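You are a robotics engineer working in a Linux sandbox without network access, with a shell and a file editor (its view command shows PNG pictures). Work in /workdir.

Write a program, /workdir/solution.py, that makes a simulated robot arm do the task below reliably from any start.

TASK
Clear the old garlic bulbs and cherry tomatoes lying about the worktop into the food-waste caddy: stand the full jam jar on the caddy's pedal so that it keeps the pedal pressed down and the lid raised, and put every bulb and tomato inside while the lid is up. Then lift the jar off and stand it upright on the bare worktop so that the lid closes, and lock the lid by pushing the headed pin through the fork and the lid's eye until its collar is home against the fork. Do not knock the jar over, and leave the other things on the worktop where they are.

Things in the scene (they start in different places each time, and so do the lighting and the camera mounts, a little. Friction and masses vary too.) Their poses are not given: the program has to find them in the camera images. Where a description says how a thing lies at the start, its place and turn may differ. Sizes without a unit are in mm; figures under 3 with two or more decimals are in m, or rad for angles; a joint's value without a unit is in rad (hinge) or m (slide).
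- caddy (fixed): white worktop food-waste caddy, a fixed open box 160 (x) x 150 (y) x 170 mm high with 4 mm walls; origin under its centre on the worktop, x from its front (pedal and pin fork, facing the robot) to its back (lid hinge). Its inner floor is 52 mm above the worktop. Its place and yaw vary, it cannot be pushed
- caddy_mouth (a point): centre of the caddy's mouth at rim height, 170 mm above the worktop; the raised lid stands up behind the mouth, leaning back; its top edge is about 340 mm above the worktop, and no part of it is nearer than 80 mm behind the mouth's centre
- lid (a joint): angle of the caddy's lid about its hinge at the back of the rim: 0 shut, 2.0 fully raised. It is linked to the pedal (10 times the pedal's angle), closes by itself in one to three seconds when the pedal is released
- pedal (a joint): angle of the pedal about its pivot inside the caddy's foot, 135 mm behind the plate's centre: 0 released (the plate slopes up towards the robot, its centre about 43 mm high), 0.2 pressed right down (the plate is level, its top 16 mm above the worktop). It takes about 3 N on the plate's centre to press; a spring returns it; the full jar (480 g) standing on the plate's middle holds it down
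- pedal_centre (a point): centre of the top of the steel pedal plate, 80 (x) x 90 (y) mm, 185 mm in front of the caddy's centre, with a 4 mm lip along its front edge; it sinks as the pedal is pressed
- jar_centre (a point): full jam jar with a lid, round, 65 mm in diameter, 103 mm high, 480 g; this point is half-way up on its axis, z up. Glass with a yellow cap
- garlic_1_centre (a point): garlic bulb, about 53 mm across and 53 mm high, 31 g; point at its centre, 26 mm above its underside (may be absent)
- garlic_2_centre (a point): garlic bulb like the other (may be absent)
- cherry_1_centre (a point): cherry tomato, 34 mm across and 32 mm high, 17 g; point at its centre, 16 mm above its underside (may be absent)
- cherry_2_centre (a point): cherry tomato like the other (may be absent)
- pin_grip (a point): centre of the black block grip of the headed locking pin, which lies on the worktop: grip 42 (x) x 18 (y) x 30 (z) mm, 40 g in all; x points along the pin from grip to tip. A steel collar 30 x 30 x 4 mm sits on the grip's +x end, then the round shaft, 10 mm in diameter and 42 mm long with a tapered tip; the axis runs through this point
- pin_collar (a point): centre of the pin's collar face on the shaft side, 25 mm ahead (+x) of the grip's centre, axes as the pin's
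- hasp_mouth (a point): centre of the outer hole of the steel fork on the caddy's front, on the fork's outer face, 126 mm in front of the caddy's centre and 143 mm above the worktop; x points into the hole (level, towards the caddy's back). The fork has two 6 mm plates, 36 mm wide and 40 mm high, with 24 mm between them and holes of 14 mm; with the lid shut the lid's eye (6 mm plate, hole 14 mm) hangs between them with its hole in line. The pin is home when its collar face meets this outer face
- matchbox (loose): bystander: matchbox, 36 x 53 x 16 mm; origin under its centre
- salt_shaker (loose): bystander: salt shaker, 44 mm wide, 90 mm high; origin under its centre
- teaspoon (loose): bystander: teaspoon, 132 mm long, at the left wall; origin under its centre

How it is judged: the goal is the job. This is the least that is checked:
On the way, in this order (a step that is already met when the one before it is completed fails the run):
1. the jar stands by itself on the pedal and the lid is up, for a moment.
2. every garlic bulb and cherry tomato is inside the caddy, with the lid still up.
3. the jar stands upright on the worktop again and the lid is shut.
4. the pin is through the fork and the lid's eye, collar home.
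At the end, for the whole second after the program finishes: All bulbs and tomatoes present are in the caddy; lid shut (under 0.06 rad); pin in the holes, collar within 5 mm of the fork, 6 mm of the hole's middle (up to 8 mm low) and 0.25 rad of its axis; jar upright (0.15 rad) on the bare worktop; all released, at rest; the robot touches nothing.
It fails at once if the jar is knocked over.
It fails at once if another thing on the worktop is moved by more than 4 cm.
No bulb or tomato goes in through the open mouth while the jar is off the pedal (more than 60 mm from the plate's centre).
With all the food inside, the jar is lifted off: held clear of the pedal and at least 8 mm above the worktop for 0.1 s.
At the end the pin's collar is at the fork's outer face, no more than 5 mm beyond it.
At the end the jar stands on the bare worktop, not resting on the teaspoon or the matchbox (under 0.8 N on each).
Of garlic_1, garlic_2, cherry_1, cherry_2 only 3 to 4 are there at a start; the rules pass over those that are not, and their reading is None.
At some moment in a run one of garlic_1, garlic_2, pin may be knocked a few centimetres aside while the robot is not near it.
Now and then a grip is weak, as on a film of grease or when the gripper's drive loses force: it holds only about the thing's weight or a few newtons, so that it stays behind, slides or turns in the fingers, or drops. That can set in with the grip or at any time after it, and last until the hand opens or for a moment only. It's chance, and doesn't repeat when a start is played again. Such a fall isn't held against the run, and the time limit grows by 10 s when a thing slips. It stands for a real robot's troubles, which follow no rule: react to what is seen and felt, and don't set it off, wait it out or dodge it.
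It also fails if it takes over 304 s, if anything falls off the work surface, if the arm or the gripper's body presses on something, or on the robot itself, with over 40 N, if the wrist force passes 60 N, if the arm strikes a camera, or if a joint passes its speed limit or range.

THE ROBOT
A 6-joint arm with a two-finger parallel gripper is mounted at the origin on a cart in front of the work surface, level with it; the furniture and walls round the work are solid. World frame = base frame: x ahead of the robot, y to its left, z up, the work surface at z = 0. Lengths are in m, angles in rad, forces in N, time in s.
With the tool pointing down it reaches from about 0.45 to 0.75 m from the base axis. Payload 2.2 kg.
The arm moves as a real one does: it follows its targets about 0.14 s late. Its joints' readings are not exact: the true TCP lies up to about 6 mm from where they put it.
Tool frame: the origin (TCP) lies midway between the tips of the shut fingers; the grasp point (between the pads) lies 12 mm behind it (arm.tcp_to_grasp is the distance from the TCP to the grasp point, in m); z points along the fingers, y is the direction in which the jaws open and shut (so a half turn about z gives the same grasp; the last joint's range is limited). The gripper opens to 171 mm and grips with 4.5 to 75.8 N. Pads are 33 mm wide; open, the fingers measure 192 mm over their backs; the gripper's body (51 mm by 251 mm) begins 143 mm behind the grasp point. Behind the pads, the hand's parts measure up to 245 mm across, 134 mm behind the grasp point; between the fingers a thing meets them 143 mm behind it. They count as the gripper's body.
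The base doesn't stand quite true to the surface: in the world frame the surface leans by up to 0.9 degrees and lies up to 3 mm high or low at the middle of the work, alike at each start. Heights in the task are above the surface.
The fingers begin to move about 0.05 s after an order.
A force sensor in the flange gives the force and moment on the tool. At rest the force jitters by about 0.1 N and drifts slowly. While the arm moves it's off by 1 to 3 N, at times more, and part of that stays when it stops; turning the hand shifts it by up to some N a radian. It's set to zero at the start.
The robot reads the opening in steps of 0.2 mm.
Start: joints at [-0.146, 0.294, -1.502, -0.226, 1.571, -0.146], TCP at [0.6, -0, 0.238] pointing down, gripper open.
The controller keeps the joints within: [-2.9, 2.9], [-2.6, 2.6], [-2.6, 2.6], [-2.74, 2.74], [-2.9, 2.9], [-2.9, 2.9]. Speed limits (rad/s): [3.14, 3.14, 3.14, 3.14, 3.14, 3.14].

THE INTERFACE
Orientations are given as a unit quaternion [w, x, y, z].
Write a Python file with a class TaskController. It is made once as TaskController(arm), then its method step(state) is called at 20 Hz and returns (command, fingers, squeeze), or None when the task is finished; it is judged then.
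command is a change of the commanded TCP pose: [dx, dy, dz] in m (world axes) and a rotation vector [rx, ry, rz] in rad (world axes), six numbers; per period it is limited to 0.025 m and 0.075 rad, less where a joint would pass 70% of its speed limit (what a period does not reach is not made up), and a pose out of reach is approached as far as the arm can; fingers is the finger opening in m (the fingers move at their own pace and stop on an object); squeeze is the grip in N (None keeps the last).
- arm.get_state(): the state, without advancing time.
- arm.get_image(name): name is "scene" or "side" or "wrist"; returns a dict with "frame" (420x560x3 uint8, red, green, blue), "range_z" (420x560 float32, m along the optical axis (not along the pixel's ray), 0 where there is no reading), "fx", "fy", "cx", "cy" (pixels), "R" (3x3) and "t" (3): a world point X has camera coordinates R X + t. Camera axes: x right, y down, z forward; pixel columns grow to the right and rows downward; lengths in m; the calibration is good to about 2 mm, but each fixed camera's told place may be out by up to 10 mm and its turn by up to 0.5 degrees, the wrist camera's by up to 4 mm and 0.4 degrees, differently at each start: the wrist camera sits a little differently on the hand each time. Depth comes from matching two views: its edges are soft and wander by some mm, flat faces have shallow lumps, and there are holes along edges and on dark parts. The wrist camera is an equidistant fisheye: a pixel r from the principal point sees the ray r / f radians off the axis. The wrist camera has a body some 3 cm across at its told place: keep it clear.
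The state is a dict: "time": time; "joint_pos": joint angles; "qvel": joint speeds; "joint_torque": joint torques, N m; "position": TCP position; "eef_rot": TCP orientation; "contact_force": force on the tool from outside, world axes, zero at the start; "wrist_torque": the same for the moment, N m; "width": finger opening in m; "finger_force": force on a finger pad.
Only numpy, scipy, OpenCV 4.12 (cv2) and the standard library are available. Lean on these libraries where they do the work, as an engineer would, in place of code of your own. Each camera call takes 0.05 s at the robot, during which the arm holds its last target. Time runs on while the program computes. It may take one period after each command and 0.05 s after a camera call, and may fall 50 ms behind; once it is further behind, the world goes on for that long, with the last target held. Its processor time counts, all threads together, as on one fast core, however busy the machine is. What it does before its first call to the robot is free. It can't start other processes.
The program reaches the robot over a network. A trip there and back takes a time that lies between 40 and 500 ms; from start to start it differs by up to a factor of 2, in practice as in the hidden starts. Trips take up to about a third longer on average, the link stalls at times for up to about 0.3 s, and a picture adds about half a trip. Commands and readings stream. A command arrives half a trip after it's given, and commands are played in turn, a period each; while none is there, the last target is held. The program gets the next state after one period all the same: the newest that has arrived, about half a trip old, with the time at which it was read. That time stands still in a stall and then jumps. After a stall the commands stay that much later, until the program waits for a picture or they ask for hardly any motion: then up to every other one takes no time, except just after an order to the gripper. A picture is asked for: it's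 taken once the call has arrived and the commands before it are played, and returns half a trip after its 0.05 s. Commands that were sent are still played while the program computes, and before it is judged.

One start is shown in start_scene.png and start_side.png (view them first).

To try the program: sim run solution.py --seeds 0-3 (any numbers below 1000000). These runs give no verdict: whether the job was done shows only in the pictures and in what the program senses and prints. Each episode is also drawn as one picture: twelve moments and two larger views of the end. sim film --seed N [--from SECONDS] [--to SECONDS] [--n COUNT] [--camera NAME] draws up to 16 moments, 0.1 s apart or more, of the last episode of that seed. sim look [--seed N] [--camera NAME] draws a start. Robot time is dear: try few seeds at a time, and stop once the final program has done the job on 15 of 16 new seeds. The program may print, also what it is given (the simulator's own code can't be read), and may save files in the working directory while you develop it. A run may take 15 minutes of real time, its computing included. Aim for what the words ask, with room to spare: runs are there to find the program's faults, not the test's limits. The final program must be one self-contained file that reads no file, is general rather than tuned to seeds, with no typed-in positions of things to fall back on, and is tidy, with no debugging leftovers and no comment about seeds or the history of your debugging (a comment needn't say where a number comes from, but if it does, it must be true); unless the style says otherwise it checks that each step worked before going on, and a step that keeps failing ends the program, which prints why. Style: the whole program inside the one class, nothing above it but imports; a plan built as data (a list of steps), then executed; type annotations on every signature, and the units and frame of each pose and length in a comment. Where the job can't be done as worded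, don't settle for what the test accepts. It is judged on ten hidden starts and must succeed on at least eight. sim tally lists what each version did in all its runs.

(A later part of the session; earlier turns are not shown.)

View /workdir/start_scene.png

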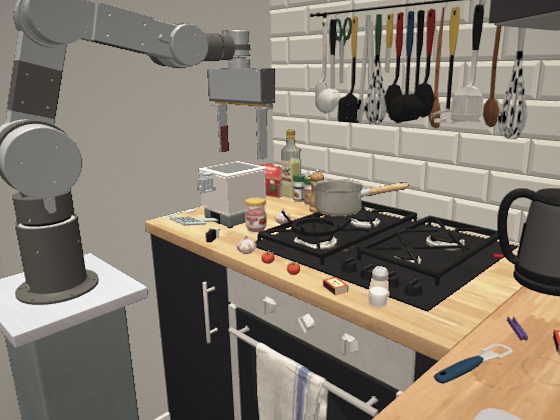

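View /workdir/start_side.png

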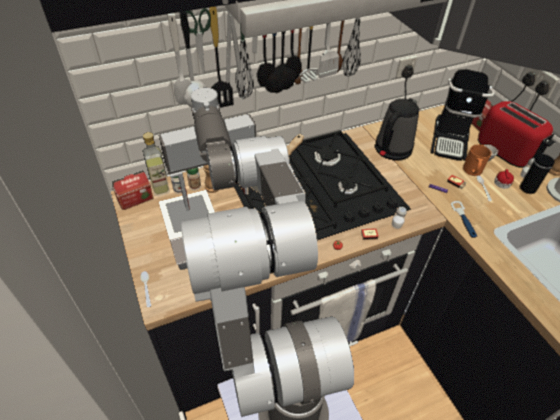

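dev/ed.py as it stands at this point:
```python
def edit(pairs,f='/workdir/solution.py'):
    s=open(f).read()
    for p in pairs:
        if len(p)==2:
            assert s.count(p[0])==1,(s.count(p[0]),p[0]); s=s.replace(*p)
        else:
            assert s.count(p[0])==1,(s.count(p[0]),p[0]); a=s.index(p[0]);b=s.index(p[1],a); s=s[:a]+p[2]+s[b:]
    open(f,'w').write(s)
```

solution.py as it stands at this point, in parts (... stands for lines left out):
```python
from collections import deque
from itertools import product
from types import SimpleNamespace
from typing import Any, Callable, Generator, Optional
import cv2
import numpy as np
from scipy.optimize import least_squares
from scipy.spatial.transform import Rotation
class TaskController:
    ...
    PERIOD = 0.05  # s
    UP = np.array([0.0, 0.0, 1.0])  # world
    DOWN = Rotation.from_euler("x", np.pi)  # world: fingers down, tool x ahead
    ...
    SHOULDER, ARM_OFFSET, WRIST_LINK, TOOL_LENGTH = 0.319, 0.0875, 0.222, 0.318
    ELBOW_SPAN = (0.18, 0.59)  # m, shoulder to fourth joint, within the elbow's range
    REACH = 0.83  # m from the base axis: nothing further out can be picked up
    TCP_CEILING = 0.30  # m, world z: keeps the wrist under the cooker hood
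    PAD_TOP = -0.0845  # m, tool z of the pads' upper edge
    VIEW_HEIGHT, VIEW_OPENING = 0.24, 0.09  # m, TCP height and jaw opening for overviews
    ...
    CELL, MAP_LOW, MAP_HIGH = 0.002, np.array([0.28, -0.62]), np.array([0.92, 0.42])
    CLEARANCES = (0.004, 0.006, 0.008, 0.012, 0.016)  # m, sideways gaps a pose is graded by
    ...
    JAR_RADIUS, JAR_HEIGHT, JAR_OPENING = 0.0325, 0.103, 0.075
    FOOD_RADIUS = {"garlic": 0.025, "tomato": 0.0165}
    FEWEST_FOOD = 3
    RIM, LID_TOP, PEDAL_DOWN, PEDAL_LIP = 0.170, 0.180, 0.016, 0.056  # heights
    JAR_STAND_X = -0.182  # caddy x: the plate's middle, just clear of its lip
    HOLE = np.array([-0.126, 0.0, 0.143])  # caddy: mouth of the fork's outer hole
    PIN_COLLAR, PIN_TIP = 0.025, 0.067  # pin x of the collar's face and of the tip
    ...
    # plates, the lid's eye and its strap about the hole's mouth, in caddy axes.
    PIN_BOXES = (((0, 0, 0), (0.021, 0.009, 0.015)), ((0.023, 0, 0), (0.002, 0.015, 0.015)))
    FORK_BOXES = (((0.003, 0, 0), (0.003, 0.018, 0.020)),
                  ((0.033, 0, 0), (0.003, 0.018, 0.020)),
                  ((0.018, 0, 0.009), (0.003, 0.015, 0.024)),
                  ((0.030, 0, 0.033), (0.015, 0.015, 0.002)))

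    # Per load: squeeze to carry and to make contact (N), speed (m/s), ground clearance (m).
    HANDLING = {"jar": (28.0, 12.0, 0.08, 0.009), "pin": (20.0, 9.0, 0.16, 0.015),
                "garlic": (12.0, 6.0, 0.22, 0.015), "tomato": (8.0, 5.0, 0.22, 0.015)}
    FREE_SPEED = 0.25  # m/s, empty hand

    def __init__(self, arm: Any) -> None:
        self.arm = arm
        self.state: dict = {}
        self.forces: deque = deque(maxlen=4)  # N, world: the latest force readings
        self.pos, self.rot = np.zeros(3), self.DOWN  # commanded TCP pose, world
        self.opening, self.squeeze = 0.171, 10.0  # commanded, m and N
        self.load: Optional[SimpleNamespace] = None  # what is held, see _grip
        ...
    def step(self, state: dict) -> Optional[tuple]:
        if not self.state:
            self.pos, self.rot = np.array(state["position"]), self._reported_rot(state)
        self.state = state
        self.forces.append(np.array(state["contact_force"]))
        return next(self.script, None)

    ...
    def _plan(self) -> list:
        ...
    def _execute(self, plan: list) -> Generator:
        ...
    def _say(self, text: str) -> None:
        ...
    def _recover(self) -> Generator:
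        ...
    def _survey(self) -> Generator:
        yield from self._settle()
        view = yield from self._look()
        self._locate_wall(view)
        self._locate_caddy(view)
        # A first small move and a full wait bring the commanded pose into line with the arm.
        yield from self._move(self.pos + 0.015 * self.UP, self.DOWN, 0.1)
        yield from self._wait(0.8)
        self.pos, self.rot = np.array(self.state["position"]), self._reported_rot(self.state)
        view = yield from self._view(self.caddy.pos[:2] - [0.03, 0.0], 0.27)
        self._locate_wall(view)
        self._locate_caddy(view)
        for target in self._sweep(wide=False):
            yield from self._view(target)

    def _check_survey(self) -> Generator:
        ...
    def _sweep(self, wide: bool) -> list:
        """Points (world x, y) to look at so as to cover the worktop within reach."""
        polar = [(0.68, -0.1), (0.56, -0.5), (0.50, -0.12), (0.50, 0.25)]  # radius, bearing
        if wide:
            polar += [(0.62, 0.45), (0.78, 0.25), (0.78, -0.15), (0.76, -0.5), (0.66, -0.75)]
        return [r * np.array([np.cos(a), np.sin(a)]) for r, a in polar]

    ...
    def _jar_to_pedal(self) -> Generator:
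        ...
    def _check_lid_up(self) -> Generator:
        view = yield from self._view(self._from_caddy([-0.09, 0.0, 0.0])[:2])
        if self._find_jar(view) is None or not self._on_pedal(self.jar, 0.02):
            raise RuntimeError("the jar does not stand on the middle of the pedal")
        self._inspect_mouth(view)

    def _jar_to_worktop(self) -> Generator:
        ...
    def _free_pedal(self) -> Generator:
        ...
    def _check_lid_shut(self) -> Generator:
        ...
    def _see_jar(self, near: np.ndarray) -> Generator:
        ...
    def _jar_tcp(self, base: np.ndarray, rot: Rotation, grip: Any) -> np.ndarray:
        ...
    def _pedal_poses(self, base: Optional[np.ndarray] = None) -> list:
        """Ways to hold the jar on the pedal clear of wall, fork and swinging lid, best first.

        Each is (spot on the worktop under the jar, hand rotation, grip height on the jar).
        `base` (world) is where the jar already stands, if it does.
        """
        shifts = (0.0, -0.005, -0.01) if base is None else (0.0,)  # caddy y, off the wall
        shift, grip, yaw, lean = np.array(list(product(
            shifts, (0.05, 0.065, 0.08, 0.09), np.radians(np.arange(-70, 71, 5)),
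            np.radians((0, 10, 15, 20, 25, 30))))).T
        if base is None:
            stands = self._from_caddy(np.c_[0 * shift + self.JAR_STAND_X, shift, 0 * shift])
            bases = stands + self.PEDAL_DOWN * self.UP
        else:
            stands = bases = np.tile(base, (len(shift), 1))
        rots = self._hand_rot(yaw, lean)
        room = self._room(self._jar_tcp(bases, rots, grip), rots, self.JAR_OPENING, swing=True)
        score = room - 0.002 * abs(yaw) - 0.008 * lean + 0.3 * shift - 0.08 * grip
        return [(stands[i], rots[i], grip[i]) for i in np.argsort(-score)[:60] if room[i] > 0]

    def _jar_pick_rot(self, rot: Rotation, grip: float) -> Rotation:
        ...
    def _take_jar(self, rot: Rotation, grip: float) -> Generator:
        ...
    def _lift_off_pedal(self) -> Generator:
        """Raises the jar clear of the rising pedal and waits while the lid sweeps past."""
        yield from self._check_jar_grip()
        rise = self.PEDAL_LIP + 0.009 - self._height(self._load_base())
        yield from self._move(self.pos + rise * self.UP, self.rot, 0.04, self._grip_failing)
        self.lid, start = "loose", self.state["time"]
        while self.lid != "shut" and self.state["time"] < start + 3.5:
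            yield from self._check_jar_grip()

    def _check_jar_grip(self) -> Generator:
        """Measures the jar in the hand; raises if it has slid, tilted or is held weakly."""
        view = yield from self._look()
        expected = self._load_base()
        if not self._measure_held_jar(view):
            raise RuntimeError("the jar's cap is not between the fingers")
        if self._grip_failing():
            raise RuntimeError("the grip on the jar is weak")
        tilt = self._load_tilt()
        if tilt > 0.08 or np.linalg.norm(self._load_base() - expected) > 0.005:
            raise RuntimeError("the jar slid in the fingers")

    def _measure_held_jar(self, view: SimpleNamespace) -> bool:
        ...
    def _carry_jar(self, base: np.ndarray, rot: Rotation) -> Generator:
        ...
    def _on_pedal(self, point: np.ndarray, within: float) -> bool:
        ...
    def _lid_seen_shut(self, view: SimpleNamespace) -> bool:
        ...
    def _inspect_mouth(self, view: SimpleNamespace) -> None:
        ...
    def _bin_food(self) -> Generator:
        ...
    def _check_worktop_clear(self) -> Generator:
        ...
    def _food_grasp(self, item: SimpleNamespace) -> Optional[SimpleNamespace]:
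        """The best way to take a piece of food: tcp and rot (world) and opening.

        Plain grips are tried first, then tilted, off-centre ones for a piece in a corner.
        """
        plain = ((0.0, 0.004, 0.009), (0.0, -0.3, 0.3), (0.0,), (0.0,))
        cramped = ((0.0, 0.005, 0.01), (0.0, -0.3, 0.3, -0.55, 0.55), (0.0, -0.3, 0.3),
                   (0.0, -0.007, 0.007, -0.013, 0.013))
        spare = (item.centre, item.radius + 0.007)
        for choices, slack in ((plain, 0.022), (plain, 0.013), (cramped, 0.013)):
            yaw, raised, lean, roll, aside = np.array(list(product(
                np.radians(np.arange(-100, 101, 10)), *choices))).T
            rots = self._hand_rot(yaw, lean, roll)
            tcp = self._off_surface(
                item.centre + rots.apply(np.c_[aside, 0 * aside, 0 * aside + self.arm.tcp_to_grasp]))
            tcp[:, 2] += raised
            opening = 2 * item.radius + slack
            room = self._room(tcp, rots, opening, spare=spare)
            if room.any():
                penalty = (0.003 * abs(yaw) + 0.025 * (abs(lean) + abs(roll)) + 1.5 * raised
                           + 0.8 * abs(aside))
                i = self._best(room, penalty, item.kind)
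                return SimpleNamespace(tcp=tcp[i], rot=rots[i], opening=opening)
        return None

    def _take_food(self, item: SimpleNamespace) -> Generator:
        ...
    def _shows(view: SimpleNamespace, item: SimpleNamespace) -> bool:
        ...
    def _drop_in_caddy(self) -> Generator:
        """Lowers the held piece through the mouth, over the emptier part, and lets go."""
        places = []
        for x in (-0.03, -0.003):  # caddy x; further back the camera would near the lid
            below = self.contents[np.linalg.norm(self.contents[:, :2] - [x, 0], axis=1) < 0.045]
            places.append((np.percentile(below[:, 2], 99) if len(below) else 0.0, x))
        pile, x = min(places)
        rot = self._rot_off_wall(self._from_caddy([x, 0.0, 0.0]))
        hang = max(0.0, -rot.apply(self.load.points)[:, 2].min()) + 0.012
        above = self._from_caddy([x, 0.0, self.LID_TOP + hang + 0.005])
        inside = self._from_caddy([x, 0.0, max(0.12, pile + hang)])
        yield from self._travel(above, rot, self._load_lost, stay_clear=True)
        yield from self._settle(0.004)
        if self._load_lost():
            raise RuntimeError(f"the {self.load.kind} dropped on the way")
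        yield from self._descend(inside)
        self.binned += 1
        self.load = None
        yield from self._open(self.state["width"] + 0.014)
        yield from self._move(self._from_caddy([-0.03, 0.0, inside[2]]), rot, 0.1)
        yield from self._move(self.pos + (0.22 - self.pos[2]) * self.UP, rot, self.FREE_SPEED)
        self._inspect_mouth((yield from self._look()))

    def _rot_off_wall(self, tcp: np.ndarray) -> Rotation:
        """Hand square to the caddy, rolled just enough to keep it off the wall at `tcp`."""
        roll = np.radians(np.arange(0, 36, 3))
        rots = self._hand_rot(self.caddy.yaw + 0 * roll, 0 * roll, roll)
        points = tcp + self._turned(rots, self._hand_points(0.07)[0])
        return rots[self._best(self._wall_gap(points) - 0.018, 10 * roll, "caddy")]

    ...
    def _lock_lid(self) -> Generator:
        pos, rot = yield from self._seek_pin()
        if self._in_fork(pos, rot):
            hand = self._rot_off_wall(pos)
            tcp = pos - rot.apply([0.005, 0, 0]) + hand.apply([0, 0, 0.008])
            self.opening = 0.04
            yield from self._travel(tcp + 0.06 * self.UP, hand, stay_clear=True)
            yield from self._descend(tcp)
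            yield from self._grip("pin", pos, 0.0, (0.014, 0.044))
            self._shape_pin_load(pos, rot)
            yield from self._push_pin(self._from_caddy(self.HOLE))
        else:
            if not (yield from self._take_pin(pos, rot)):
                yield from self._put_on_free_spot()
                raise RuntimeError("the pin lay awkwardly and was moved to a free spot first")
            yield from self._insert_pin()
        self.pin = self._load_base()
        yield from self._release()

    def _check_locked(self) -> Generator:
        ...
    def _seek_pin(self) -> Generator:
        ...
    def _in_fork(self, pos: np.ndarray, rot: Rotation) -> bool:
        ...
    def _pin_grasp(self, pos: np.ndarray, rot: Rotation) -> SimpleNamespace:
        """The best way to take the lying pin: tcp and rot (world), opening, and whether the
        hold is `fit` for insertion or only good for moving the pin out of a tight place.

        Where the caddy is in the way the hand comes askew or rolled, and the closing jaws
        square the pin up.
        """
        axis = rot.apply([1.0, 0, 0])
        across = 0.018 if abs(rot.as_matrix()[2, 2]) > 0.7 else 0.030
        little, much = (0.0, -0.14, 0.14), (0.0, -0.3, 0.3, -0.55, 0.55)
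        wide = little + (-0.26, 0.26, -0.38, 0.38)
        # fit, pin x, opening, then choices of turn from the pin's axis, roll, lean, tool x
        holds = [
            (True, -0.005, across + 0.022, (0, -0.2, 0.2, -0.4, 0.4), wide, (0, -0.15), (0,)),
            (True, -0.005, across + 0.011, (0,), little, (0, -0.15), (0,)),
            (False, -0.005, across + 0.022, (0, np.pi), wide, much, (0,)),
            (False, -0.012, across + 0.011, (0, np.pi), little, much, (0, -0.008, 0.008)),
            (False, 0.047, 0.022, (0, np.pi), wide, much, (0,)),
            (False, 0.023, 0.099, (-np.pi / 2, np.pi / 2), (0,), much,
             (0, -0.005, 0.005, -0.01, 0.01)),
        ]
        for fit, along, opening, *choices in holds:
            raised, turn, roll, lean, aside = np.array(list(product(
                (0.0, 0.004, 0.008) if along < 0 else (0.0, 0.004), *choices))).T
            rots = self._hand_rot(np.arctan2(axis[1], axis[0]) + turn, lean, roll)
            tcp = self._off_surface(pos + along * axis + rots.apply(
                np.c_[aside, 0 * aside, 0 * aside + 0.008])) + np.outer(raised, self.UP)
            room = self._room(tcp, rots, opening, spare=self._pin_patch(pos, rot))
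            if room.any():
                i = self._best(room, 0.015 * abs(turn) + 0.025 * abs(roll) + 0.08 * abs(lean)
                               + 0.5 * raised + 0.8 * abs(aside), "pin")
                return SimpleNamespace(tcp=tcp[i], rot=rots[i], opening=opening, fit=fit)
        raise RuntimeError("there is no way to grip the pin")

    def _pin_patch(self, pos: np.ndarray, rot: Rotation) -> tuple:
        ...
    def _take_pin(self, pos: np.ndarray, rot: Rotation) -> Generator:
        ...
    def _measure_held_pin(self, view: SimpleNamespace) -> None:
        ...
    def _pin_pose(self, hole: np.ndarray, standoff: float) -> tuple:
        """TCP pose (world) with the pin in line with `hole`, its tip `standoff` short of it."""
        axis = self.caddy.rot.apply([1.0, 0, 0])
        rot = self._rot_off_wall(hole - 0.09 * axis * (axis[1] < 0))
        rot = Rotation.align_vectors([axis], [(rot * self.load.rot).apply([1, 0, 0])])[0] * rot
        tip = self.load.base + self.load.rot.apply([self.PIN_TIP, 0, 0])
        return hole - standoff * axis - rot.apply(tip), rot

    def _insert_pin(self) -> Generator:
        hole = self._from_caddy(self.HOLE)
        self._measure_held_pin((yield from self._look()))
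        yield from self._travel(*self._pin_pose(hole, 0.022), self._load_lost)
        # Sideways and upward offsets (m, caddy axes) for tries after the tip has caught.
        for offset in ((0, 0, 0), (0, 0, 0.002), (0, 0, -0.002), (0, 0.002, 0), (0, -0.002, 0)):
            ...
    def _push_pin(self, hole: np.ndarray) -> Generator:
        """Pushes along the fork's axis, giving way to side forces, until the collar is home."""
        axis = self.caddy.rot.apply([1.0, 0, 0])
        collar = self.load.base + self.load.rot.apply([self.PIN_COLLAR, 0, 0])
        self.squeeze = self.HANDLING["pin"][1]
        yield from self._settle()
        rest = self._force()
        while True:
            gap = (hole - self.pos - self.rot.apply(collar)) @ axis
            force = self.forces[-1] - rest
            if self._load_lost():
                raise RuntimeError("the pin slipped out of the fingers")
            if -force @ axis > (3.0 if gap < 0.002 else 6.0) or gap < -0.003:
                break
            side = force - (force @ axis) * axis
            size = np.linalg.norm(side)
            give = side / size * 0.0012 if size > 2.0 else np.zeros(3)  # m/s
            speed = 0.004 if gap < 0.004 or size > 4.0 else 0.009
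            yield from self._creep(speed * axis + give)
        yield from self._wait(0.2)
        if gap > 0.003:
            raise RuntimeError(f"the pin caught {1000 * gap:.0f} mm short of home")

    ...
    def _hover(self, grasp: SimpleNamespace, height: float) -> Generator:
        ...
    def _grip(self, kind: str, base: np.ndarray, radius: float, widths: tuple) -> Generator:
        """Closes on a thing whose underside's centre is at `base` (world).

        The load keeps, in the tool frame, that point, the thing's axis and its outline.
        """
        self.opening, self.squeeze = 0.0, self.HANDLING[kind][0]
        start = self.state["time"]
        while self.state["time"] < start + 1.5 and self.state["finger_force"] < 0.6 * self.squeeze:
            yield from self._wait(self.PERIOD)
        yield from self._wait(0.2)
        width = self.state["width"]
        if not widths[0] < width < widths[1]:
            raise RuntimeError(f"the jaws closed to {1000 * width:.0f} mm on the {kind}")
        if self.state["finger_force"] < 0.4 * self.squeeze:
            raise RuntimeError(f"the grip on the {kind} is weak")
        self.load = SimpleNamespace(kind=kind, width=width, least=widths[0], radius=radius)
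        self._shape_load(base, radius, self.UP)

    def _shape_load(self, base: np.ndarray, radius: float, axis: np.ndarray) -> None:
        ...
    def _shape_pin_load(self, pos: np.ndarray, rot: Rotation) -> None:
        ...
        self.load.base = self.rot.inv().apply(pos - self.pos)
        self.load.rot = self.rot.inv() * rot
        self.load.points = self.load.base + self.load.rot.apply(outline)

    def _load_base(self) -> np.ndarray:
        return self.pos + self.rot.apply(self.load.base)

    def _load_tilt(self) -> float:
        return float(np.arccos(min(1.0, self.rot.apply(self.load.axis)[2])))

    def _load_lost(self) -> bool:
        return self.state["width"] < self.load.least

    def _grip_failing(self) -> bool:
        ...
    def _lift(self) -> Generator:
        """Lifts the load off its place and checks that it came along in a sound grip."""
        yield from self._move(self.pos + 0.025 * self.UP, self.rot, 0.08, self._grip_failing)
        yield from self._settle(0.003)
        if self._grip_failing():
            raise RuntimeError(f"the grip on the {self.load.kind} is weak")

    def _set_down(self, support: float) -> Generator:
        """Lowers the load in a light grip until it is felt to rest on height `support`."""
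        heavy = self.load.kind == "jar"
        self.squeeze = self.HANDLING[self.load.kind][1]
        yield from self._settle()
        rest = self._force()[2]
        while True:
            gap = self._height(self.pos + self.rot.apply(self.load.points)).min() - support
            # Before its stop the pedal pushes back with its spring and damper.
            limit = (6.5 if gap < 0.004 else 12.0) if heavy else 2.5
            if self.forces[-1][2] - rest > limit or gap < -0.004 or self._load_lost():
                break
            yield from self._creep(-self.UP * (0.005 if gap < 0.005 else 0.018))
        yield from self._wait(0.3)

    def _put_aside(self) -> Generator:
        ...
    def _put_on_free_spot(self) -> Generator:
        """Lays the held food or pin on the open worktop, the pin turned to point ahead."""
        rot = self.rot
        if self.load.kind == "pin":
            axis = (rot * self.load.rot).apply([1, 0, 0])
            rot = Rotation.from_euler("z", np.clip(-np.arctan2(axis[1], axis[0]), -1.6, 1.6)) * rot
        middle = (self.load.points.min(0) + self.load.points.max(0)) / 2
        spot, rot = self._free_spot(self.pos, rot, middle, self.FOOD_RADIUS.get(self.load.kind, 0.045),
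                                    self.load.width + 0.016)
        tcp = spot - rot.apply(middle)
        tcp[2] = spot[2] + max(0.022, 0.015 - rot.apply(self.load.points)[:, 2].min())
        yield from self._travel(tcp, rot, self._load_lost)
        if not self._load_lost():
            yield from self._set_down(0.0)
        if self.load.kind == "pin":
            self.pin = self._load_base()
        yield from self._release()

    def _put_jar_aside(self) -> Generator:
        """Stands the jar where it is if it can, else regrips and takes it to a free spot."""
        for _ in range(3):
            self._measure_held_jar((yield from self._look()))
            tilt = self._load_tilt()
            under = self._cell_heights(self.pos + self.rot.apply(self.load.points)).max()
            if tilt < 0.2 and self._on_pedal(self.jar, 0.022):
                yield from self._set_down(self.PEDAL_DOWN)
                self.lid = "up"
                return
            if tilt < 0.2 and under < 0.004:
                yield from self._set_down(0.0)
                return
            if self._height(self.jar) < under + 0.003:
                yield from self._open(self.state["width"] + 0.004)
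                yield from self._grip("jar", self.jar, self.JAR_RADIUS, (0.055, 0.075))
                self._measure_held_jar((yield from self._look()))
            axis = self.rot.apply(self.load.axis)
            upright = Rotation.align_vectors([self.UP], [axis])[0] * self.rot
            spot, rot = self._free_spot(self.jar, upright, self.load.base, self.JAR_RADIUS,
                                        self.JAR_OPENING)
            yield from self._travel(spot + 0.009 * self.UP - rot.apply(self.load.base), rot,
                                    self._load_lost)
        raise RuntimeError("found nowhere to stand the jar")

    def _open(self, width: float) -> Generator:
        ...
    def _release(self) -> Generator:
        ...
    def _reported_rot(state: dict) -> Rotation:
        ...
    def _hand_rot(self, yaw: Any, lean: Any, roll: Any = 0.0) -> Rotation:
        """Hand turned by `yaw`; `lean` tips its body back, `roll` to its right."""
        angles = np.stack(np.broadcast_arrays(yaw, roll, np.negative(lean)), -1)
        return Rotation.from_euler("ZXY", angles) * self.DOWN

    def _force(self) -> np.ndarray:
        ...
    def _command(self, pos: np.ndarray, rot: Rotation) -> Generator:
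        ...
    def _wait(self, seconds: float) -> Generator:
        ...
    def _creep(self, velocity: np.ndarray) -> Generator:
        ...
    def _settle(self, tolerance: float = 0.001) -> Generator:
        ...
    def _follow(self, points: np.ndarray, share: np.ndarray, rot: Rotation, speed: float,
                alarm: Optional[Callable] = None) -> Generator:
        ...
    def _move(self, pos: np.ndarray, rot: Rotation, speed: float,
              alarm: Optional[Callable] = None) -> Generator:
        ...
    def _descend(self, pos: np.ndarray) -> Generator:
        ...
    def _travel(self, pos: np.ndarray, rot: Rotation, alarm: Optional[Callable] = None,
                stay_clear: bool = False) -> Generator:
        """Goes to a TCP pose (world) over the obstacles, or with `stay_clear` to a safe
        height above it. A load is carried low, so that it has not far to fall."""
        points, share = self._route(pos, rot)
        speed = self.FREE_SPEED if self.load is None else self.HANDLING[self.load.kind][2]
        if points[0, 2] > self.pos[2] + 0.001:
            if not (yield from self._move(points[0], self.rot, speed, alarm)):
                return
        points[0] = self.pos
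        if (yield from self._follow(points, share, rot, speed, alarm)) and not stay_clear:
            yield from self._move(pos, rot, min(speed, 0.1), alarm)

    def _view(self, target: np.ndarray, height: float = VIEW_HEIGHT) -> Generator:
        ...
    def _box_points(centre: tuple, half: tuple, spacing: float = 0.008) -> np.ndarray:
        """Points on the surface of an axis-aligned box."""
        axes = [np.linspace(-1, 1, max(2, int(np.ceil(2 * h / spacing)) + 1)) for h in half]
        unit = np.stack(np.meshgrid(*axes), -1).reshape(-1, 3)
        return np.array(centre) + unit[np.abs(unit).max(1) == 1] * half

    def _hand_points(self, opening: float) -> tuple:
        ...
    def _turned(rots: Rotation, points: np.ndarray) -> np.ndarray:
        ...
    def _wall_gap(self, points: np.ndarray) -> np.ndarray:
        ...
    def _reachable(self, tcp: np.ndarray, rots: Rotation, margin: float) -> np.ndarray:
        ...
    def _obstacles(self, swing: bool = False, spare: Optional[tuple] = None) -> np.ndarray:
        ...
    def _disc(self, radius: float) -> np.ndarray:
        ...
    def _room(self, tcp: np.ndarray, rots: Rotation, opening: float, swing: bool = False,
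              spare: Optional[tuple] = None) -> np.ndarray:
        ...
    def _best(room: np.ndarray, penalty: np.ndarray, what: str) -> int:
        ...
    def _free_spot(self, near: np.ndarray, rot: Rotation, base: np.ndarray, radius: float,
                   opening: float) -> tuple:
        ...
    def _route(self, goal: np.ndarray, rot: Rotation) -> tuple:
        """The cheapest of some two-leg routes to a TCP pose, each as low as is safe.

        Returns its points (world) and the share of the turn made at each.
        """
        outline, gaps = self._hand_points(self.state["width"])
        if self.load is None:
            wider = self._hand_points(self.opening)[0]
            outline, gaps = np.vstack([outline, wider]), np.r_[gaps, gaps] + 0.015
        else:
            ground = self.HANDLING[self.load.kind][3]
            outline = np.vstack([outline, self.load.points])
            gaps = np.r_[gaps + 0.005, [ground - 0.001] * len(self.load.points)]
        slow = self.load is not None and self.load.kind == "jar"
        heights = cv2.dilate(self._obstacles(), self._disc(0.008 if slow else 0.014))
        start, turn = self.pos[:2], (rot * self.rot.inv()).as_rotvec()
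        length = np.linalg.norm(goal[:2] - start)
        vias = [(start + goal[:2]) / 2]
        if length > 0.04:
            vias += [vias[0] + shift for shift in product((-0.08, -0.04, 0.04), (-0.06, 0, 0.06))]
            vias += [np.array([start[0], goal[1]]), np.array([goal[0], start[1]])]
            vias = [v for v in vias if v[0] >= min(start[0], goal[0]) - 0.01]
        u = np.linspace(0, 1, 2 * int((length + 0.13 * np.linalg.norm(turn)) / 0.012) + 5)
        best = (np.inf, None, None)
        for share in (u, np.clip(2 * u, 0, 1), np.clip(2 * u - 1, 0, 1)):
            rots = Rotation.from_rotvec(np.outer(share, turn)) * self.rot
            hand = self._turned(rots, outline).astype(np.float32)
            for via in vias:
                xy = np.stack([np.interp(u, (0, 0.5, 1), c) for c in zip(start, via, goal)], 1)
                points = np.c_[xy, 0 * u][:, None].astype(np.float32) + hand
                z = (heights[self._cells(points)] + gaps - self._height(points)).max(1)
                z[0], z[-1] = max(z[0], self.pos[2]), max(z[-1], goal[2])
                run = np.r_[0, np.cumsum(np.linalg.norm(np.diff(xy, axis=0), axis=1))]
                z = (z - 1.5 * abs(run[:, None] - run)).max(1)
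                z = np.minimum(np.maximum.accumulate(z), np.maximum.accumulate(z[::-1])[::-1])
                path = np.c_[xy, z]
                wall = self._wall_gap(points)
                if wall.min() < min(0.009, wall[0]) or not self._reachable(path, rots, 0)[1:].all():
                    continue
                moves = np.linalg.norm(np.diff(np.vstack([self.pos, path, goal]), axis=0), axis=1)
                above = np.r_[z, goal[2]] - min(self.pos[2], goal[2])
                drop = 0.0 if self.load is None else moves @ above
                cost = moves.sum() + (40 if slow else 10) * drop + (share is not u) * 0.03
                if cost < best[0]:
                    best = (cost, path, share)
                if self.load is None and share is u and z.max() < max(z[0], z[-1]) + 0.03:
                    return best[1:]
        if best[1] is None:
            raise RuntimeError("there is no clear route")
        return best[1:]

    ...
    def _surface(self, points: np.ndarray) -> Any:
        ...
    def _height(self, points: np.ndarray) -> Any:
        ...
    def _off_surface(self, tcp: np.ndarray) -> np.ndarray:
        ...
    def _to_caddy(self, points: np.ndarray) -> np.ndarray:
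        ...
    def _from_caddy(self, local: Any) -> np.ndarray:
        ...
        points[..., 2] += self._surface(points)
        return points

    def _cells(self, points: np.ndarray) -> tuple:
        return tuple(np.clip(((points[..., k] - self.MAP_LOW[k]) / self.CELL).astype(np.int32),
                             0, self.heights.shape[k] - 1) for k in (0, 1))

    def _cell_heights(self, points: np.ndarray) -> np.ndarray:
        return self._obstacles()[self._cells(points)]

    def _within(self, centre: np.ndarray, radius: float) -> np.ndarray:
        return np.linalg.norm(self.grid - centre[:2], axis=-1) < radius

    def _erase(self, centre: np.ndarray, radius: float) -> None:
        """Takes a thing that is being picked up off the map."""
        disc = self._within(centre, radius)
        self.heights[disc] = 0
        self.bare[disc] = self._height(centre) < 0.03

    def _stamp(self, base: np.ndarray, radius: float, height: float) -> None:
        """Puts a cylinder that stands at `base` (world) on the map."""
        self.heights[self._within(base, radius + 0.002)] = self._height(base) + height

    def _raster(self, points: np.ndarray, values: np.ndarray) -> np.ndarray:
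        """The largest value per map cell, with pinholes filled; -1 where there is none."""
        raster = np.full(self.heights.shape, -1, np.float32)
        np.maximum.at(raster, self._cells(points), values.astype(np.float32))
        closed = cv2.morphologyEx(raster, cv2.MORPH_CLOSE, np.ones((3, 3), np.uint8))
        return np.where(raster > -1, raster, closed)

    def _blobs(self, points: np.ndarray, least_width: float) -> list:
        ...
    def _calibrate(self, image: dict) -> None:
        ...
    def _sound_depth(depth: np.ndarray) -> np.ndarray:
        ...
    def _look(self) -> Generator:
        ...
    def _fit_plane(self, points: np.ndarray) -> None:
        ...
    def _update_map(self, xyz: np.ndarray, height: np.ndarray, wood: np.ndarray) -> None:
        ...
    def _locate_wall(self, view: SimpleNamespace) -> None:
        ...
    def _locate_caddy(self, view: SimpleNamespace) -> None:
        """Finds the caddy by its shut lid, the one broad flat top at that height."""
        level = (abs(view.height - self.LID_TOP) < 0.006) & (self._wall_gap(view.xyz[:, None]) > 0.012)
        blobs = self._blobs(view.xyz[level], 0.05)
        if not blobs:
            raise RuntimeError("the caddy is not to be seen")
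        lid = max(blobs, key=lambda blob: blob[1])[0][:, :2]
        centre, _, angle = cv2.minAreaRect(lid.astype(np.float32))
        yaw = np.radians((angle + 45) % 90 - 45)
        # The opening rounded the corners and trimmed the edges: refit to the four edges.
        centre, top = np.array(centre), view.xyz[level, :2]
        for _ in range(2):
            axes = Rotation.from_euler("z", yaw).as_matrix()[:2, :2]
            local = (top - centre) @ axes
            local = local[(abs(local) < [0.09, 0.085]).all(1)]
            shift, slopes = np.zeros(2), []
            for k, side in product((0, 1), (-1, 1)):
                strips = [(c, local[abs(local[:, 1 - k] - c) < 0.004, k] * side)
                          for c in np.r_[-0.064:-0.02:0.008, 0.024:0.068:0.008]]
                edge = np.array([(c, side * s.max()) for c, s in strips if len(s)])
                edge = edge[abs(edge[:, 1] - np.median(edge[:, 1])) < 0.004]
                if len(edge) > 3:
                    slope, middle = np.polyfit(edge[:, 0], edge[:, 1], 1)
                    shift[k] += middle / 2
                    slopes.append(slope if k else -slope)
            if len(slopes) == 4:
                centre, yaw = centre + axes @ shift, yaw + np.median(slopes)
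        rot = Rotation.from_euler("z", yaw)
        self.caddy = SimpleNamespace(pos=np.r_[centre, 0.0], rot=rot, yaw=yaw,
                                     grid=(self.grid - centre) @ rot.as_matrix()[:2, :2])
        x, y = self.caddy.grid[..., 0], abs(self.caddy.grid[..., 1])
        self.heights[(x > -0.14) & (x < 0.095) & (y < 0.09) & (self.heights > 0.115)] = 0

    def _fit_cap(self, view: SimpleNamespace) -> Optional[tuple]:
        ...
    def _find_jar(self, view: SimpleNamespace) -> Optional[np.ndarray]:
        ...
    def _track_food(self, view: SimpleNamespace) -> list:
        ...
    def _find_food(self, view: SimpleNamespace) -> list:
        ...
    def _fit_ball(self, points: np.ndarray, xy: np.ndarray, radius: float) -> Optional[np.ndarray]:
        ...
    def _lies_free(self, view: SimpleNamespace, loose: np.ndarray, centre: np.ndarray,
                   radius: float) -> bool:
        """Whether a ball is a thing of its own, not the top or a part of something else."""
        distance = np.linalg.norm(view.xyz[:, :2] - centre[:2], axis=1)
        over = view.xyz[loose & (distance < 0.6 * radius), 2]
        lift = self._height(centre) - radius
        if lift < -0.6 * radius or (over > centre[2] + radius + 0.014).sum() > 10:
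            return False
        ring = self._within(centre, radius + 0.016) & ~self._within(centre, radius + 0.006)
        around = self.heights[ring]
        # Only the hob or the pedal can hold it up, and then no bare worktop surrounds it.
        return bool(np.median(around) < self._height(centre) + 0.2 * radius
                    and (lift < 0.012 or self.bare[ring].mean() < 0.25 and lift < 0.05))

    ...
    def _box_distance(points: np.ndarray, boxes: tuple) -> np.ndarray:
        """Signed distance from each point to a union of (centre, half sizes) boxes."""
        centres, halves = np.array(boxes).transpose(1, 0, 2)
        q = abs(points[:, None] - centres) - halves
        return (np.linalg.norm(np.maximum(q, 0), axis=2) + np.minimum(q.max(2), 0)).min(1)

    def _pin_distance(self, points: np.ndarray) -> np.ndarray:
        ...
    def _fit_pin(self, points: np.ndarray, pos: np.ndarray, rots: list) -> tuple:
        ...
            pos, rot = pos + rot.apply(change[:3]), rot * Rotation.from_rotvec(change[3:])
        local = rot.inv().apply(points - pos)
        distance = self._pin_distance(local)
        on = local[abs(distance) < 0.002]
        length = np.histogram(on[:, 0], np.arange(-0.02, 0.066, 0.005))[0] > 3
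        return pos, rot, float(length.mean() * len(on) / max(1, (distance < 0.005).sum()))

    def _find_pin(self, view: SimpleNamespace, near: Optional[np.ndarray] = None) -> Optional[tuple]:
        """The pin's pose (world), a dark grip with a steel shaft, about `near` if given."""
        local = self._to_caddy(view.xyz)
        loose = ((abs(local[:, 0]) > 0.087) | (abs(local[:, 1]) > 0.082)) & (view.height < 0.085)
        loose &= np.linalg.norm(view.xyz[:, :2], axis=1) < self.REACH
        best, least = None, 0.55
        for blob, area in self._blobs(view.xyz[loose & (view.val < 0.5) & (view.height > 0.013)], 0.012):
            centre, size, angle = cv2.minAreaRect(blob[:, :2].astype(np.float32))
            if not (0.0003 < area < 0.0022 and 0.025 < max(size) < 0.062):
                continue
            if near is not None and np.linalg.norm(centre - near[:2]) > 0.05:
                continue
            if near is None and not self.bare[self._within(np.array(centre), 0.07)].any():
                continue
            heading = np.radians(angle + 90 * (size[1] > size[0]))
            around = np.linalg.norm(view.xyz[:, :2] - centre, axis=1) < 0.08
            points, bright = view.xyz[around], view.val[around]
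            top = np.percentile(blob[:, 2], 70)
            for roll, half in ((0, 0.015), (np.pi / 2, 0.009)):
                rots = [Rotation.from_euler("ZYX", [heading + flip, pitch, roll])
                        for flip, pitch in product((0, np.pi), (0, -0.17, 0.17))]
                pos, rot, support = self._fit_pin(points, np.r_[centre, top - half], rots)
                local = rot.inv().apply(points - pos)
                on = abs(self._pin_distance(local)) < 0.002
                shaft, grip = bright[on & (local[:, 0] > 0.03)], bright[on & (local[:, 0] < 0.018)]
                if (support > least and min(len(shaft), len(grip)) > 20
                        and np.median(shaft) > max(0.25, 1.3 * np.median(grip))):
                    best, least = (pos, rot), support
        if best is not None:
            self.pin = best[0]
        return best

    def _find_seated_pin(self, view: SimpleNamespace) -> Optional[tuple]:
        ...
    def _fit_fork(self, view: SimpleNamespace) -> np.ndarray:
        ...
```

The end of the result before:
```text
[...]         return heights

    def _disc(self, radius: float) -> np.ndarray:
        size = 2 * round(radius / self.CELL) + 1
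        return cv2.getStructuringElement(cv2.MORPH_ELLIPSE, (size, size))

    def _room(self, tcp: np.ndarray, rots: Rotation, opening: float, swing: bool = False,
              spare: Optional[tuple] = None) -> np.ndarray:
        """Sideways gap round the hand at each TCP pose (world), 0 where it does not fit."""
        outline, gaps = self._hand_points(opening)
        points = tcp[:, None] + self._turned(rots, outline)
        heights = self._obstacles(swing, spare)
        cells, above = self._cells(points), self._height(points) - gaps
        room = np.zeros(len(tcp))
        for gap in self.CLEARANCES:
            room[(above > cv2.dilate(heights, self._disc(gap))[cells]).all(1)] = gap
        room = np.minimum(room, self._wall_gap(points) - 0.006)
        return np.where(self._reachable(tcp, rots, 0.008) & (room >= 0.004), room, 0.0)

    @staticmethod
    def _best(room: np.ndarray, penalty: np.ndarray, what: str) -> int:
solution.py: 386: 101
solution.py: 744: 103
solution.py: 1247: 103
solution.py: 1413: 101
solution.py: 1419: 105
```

```bash
cd /workdir/dev; python3 - <<'E'
from ed import edit
import re
edit([
('    # Per load: squeeze to carry','    FREE_SPEED','''    # Per load: squeeze to carry and to make contact (N), speed (m/s), ground clearance (m).
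    HANDLING = {"jar": SimpleNamespace(firm=28.0, light=12.0, speed=0.08, ground=0.009),
                "pin": SimpleNamespace(firm=20.0, light=9.0, speed=0.16, ground=0.015),
                "garlic": SimpleNamespace(firm=12.0, light=6.0, speed=0.22, ground=0.015),
                "tomato": SimpleNamespace(firm=8.0, light=5.0, speed=0.22, ground=0.015)}
'''),
('self.HANDLING["pin"][1]','self.HANDLING["pin"].light'),
('self.HANDLING[kind][0]','self.HANDLING[kind].firm'),
('self.HANDLING[self.load.kind][1]','self.HANDLING[self.load.kind].light'),
('self.HANDLING[self.load.kind][2]','self.HANDLING[self.load.kind].speed'),
('self.HANDLING[self.load.kind][3]','self.HANDLING[self.load.kind].ground'),
(', least=widths[0], radius=radius)',', least=widths[0])'),
('''        if self._grip_failing():
            raise RuntimeError(f"the grip on the {self.load.kind} is weak")

    def _set_down''','''        slid = self.load.kind != "pin" and self.state["width"] < self.load.width - 0.005
        if slid or self._grip_failing():
            raise RuntimeError(f"the grip on the {self.load.kind} is weak")

    def _set_down'''),
('''        polar = [(0.68, -0.1), (0.56, -0.5), (0.50, -0.12), (0.50, 0.25)]  # radius, bearing
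''','''        polar = [(0.68, -0.1), (0.56, -0.5), (0.50, -0.12), (0.50, 0.25)]  # m, rad about the base
'''),
('''            tcp = self._off_surface(
                item.centre + rots.apply(np.c_[aside, 0 * aside, 0 * aside + self.arm.tcp_to_grasp]))
''','''            offset = np.c_[aside, 0 * aside, 0 * aside + self.arm.tcp_to_grasp]  # tool
            tcp = self._off_surface(item.centre + rots.apply(offset))
'''),
('''        plain = ((0.0, 0.004''','''        # Choices of extra height (m), lean, roll (rad) and offset along the tool's x (m).
        plain = ((0.0, 0.004'''),
('''        spot, rot = self._free_spot(self.pos, rot, middle, self.FOOD_RADIUS.get(self.load.kind, 0.045),
                                    self.load.width + 0.016)
''','''        radius = self.FOOD_RADIUS.get(self.load.kind, 0.045)
        spot, rot = self._free_spot(self.pos, rot, middle, radius, self.load.width + 0.016)
'''),
('''        level = (abs(view.height - self.LID_TOP) < 0.006) & (self._wall_gap(view.xyz[:, None]) > 0.012)
''','''        level = abs(view.height - self.LID_TOP) < 0.006
        level &= self._wall_gap(view.xyz[:, None]) > 0.012
'''),
('''    def _find_pin(self, view: SimpleNamespace, near: Optional[np.ndarray] = None) -> Optional[tuple]:
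''','''    def _find_pin(self, view: SimpleNamespace,
                  near: Optional[np.ndarray] = None) -> Optional[tuple]:
'''),
('''        for blob, area in self._blobs(view.xyz[loose & (view.val < 0.5) & (view.height > 0.013)], 0.012):
''','''        dark = loose & (view.val < 0.5) & (view.height > 0.013)
        for blob, area in self._blobs(view.xyz[dark], 0.012):
'''),
('        # fit, pin x, opening, then choices of turn from the pin\'s axis, roll, lean, tool x\n',
 '        # Each hold: fit or not, place along the pin\'s x and opening (m), then choices of turn\n        # from the pin\'s axis, roll and lean (rad) and of offset along the tool\'s x (m).\n'),
('''        """Closes on a thing whose underside's centre is at `base` (world).

        The load keeps, in the tool frame, that point, the thing's axis and its outline.
''','''        """Closes on a thing at `base` (world), expecting a jaw width within `widths` (m).

        The load keeps, in the tool frame, that point, the thing's axis and its outline.
'''),
('''        centre, top = np.array(centre), view.xyz[level, :2]''','''        centre, top = np.array(centre), view.xyz[level, :2]  # world x, y'''),
('# The opening rounded the corners and trimmed the edges: refit to the four edges.','# The patch has rounded corners and trimmed sides, so refit to the lid\'s four edges.'),
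])
docs={
'step':'Called every period; returns (TCP change in world axes, opening, squeeze) or None.',
'_take_jar':'Grips the jar `grip` m above its base with hand rotation `rot` (world) and lifts it.',
'_on_pedal':'Whether `point` (world) is within `within` m of the plate\'s middle, seen from above.',
'_in_fork':'Whether a pin at this pose (world) has its tip through the outer hole.',
'_insert_pin':'Lines the pin up on the fork, both measured in the same picture, and pushes it home.',
'_load_base':'The load\'s reference point (world).',
'_load_tilt':'The angle (rad) between the load\'s axis and the vertical.',
'_open':'Opens the jaws to `width` m.',
'_force':'The smoothed force on the tool (N, world).',
'_command':'Commands this TCP pose (world) for one period.',
'_wall_gap':'The least distance (m) from each set of points (world) to the wall.',
'_disc':'A round kernel of `radius` m for the map.',
'_best':'The index of the pose with the most room (m) after its penalty (m).',
'_height':'Height (m) of `points` (world) above the worktop.',
'_to_caddy':'World points in the caddy frame.',
'_from_caddy':'Caddy-frame points in the world.',
'_cells':'Map indices of `points` (world).',
'_cell_heights':'Height (m) of whatever stands under each of `points` (world).',
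'_within':'The map cells within `radius` m of `centre` (world).',
'_reported_rot':'The TCP\'s rotation (world) as the robot reports it.',
}
s=open('/workdir/solution.py').read()
for k,d in docs.items():
    s,n=re.subn(r'(    def %s\([^\n]*:\n)(?!        """)'%k,lambda m:m.group(1)+'        """%s"""\n'%d,s);assert n==1,k
for a,b in [('Takes a thing that is being picked up off the map.','Takes a disc of `radius` m about `centre` (world) off the map.'),
 ('Puts a cylinder that stands at `base` (world) on the map.','Puts a cylinder (sizes in m) that stands at `base` (world) on the map.'),
 ('The largest value per map cell, with pinholes filled; -1 where there is none.','The largest value of `points` (world) per cell, pinholes filled; -1 where none.'),
 ('Points on the surface of an axis-aligned box.','Points on the surface of an axis-aligned box (m, in the frame of `centre`).'),
 ('Hand turned by `yaw`; `lean` tips its body back, `roll` to its right.','Hand rotation (world): turned by `yaw`; `lean` tips its body back, `roll` right.'),
 ('rolled just enough to keep it off the wall at `tcp`.','rolled just enough to clear the wall at `tcp` (world).'),
 ('Hand square to the caddy, rolled','Hand square to the caddy and rolled'),
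 ('Lowers the load in a light grip until it is felt to rest on height `support`.','Lowers the load in a light grip until it is felt to rest at height `support` (m).'),
 ("Pushes along the fork's axis, giving way to side forces, until the collar is home.","Pushes, giving way to side forces, until the collar is home at `hole` (world)."),
 ('Whether a ball is a thing of its own, not the top or a part of something else.','Whether a ball at `centre` (world) is a thing of its own, not part of another.'),
 ('Signed distance from each point to a union of (centre, half sizes) boxes.','Signed distance (m) from each point to a union of boxes in the same frame.')]:
    assert a in s,a; s=s.replace(a,b)
open('/workdir/solution.py','w').write(s)
E
cd ..; awk 'length>100{print FNR": "$0}' solution.py; python3 - <<'E'
import ast
t=ast.parse(open('/workdir/solution.py').read())
src=open('/workdir/solution.py').read()
for f in ast.walk(t):
    if isinstance(f,ast.FunctionDef):
        if f.returns is None or any(a.annotation is None and a.arg!='self' for a in f.args.args): print('annot',f.name)
        if src.count(f.name)<2: print('unused',f.name)
print([type(n).__name__ for n in t.body])
E
sim run solution.py --seeds 200-203
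```

```text
unused __init__
['ImportFrom', 'ImportFrom', 'ImportFrom', 'ImportFrom', 'Import', 'Import', 'ImportFrom', 'ImportFrom', 'ClassDef']
seed 200: ran (136.17 s, 2.0 s of it while the program computed)
  peaks (forces smoothed over 0.04 s; joint_speed as a share of its limit): {'wrist_N': 9.57, 'joint_speed': 0.3}
  printed:
    [  11.2 s] found ['garlic', 'garlic', 'tomato', 'tomato']
    [  11.2 s] done: survey the worktop
    [  29.6 s] done: stand the jar on the pedal
    [  90.3 s] done: bin the food
    [ 111.5 s] done: stand the jar on the worktop
    [ 134.2 s] the collar's centre is 2.5 mm from the fork
    [ 134.2 s] done: pin the lid
seed 201: ran (199.52 s, 2.58 s of it while the program computed)
  peaks (forces smoothed over 0.04 s; joint_speed as a share of its limit): {'wrist_N': 9.97, 'joint_speed': 0.34}
  printed:
    [  11.8 s] found ['garlic', 'garlic', 'tomato', 'tomato', 'garlic']
    [  11.8 s] done: survey the worktop
    [  32.0 s] done: stand the jar on the pedal
    [ 105.2 s] bin the food, try 1: a garlic is still on the worktop
    [ 124.5 s] bin the food, try 2: a garlic is still on the worktop
    [ 145.5 s] WARNING: 4 of 5 were let go in the caddy; the rest fell in, fell off the worktop or lie out of sight
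    [ 145.5 s] done: bin the food
    [ 170.2 s] stand the jar on the worktop, try 1: there is no clear route
    [ 176.0 s] done: stand the jar on the worktop
    [ 197.5 s] the collar's centre is 2.2 mm from the fork
    [ 197.5 s] done: pin the lid
seed 202: ran (140.24 s, 1.88 s of it while the program computed)
  peaks (forces smoothed over 0.04 s; joint_speed as a share of its limit): {'wrist_N': 9.11, 'joint_speed': 0.28}
  printed:
    [  10.8 s] found ['garlic', 'garlic', 'tomato', 'tomato']
    [  10.8 s] done: survey the worktop
    [  29.2 s] done: stand the jar on the pedal
    [  94.1 s] done: bin the food
    [ 116.1 s] done: stand the jar on the worktop
    [ 138.3 s] the collar's centre is 2.3 mm from the fork
    [ 138.3 s] done: pin the lid
seed 203: ran (138.69 s, 2.1 s of it while the program computed)
  peaks (forces smoothed over 0.04 s; joint_speed as a share of its limit): {'wrist_N': 9.93, 'joint_speed': 0.28}
  printed:
    [  11.3 s] found ['garlic', 'garlic', 'tomato', 'tomato']
    [  11.3 s] done: survey the worktop
    [  32.2 s] done: stand the jar on the pedal
    [  92.8 s] done: bin the food
    [ 114.1 s] done: stand the jar on the worktop
    [ 136.7 s] the collar's centre is 2.2 mm from the fork
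    [ 136.7 s] done: pin the lid
seed 200 drawn, picture: /workdir/pics/film_21_200.png
seed 201 drawn, picture: /workdir/pics/film_21_201.png
seed 202 drawn, picture: /workdir/pics/film_21_202.png
seed 203 drawn, picture: /workdir/pics/film_21_203.png
4 run
```

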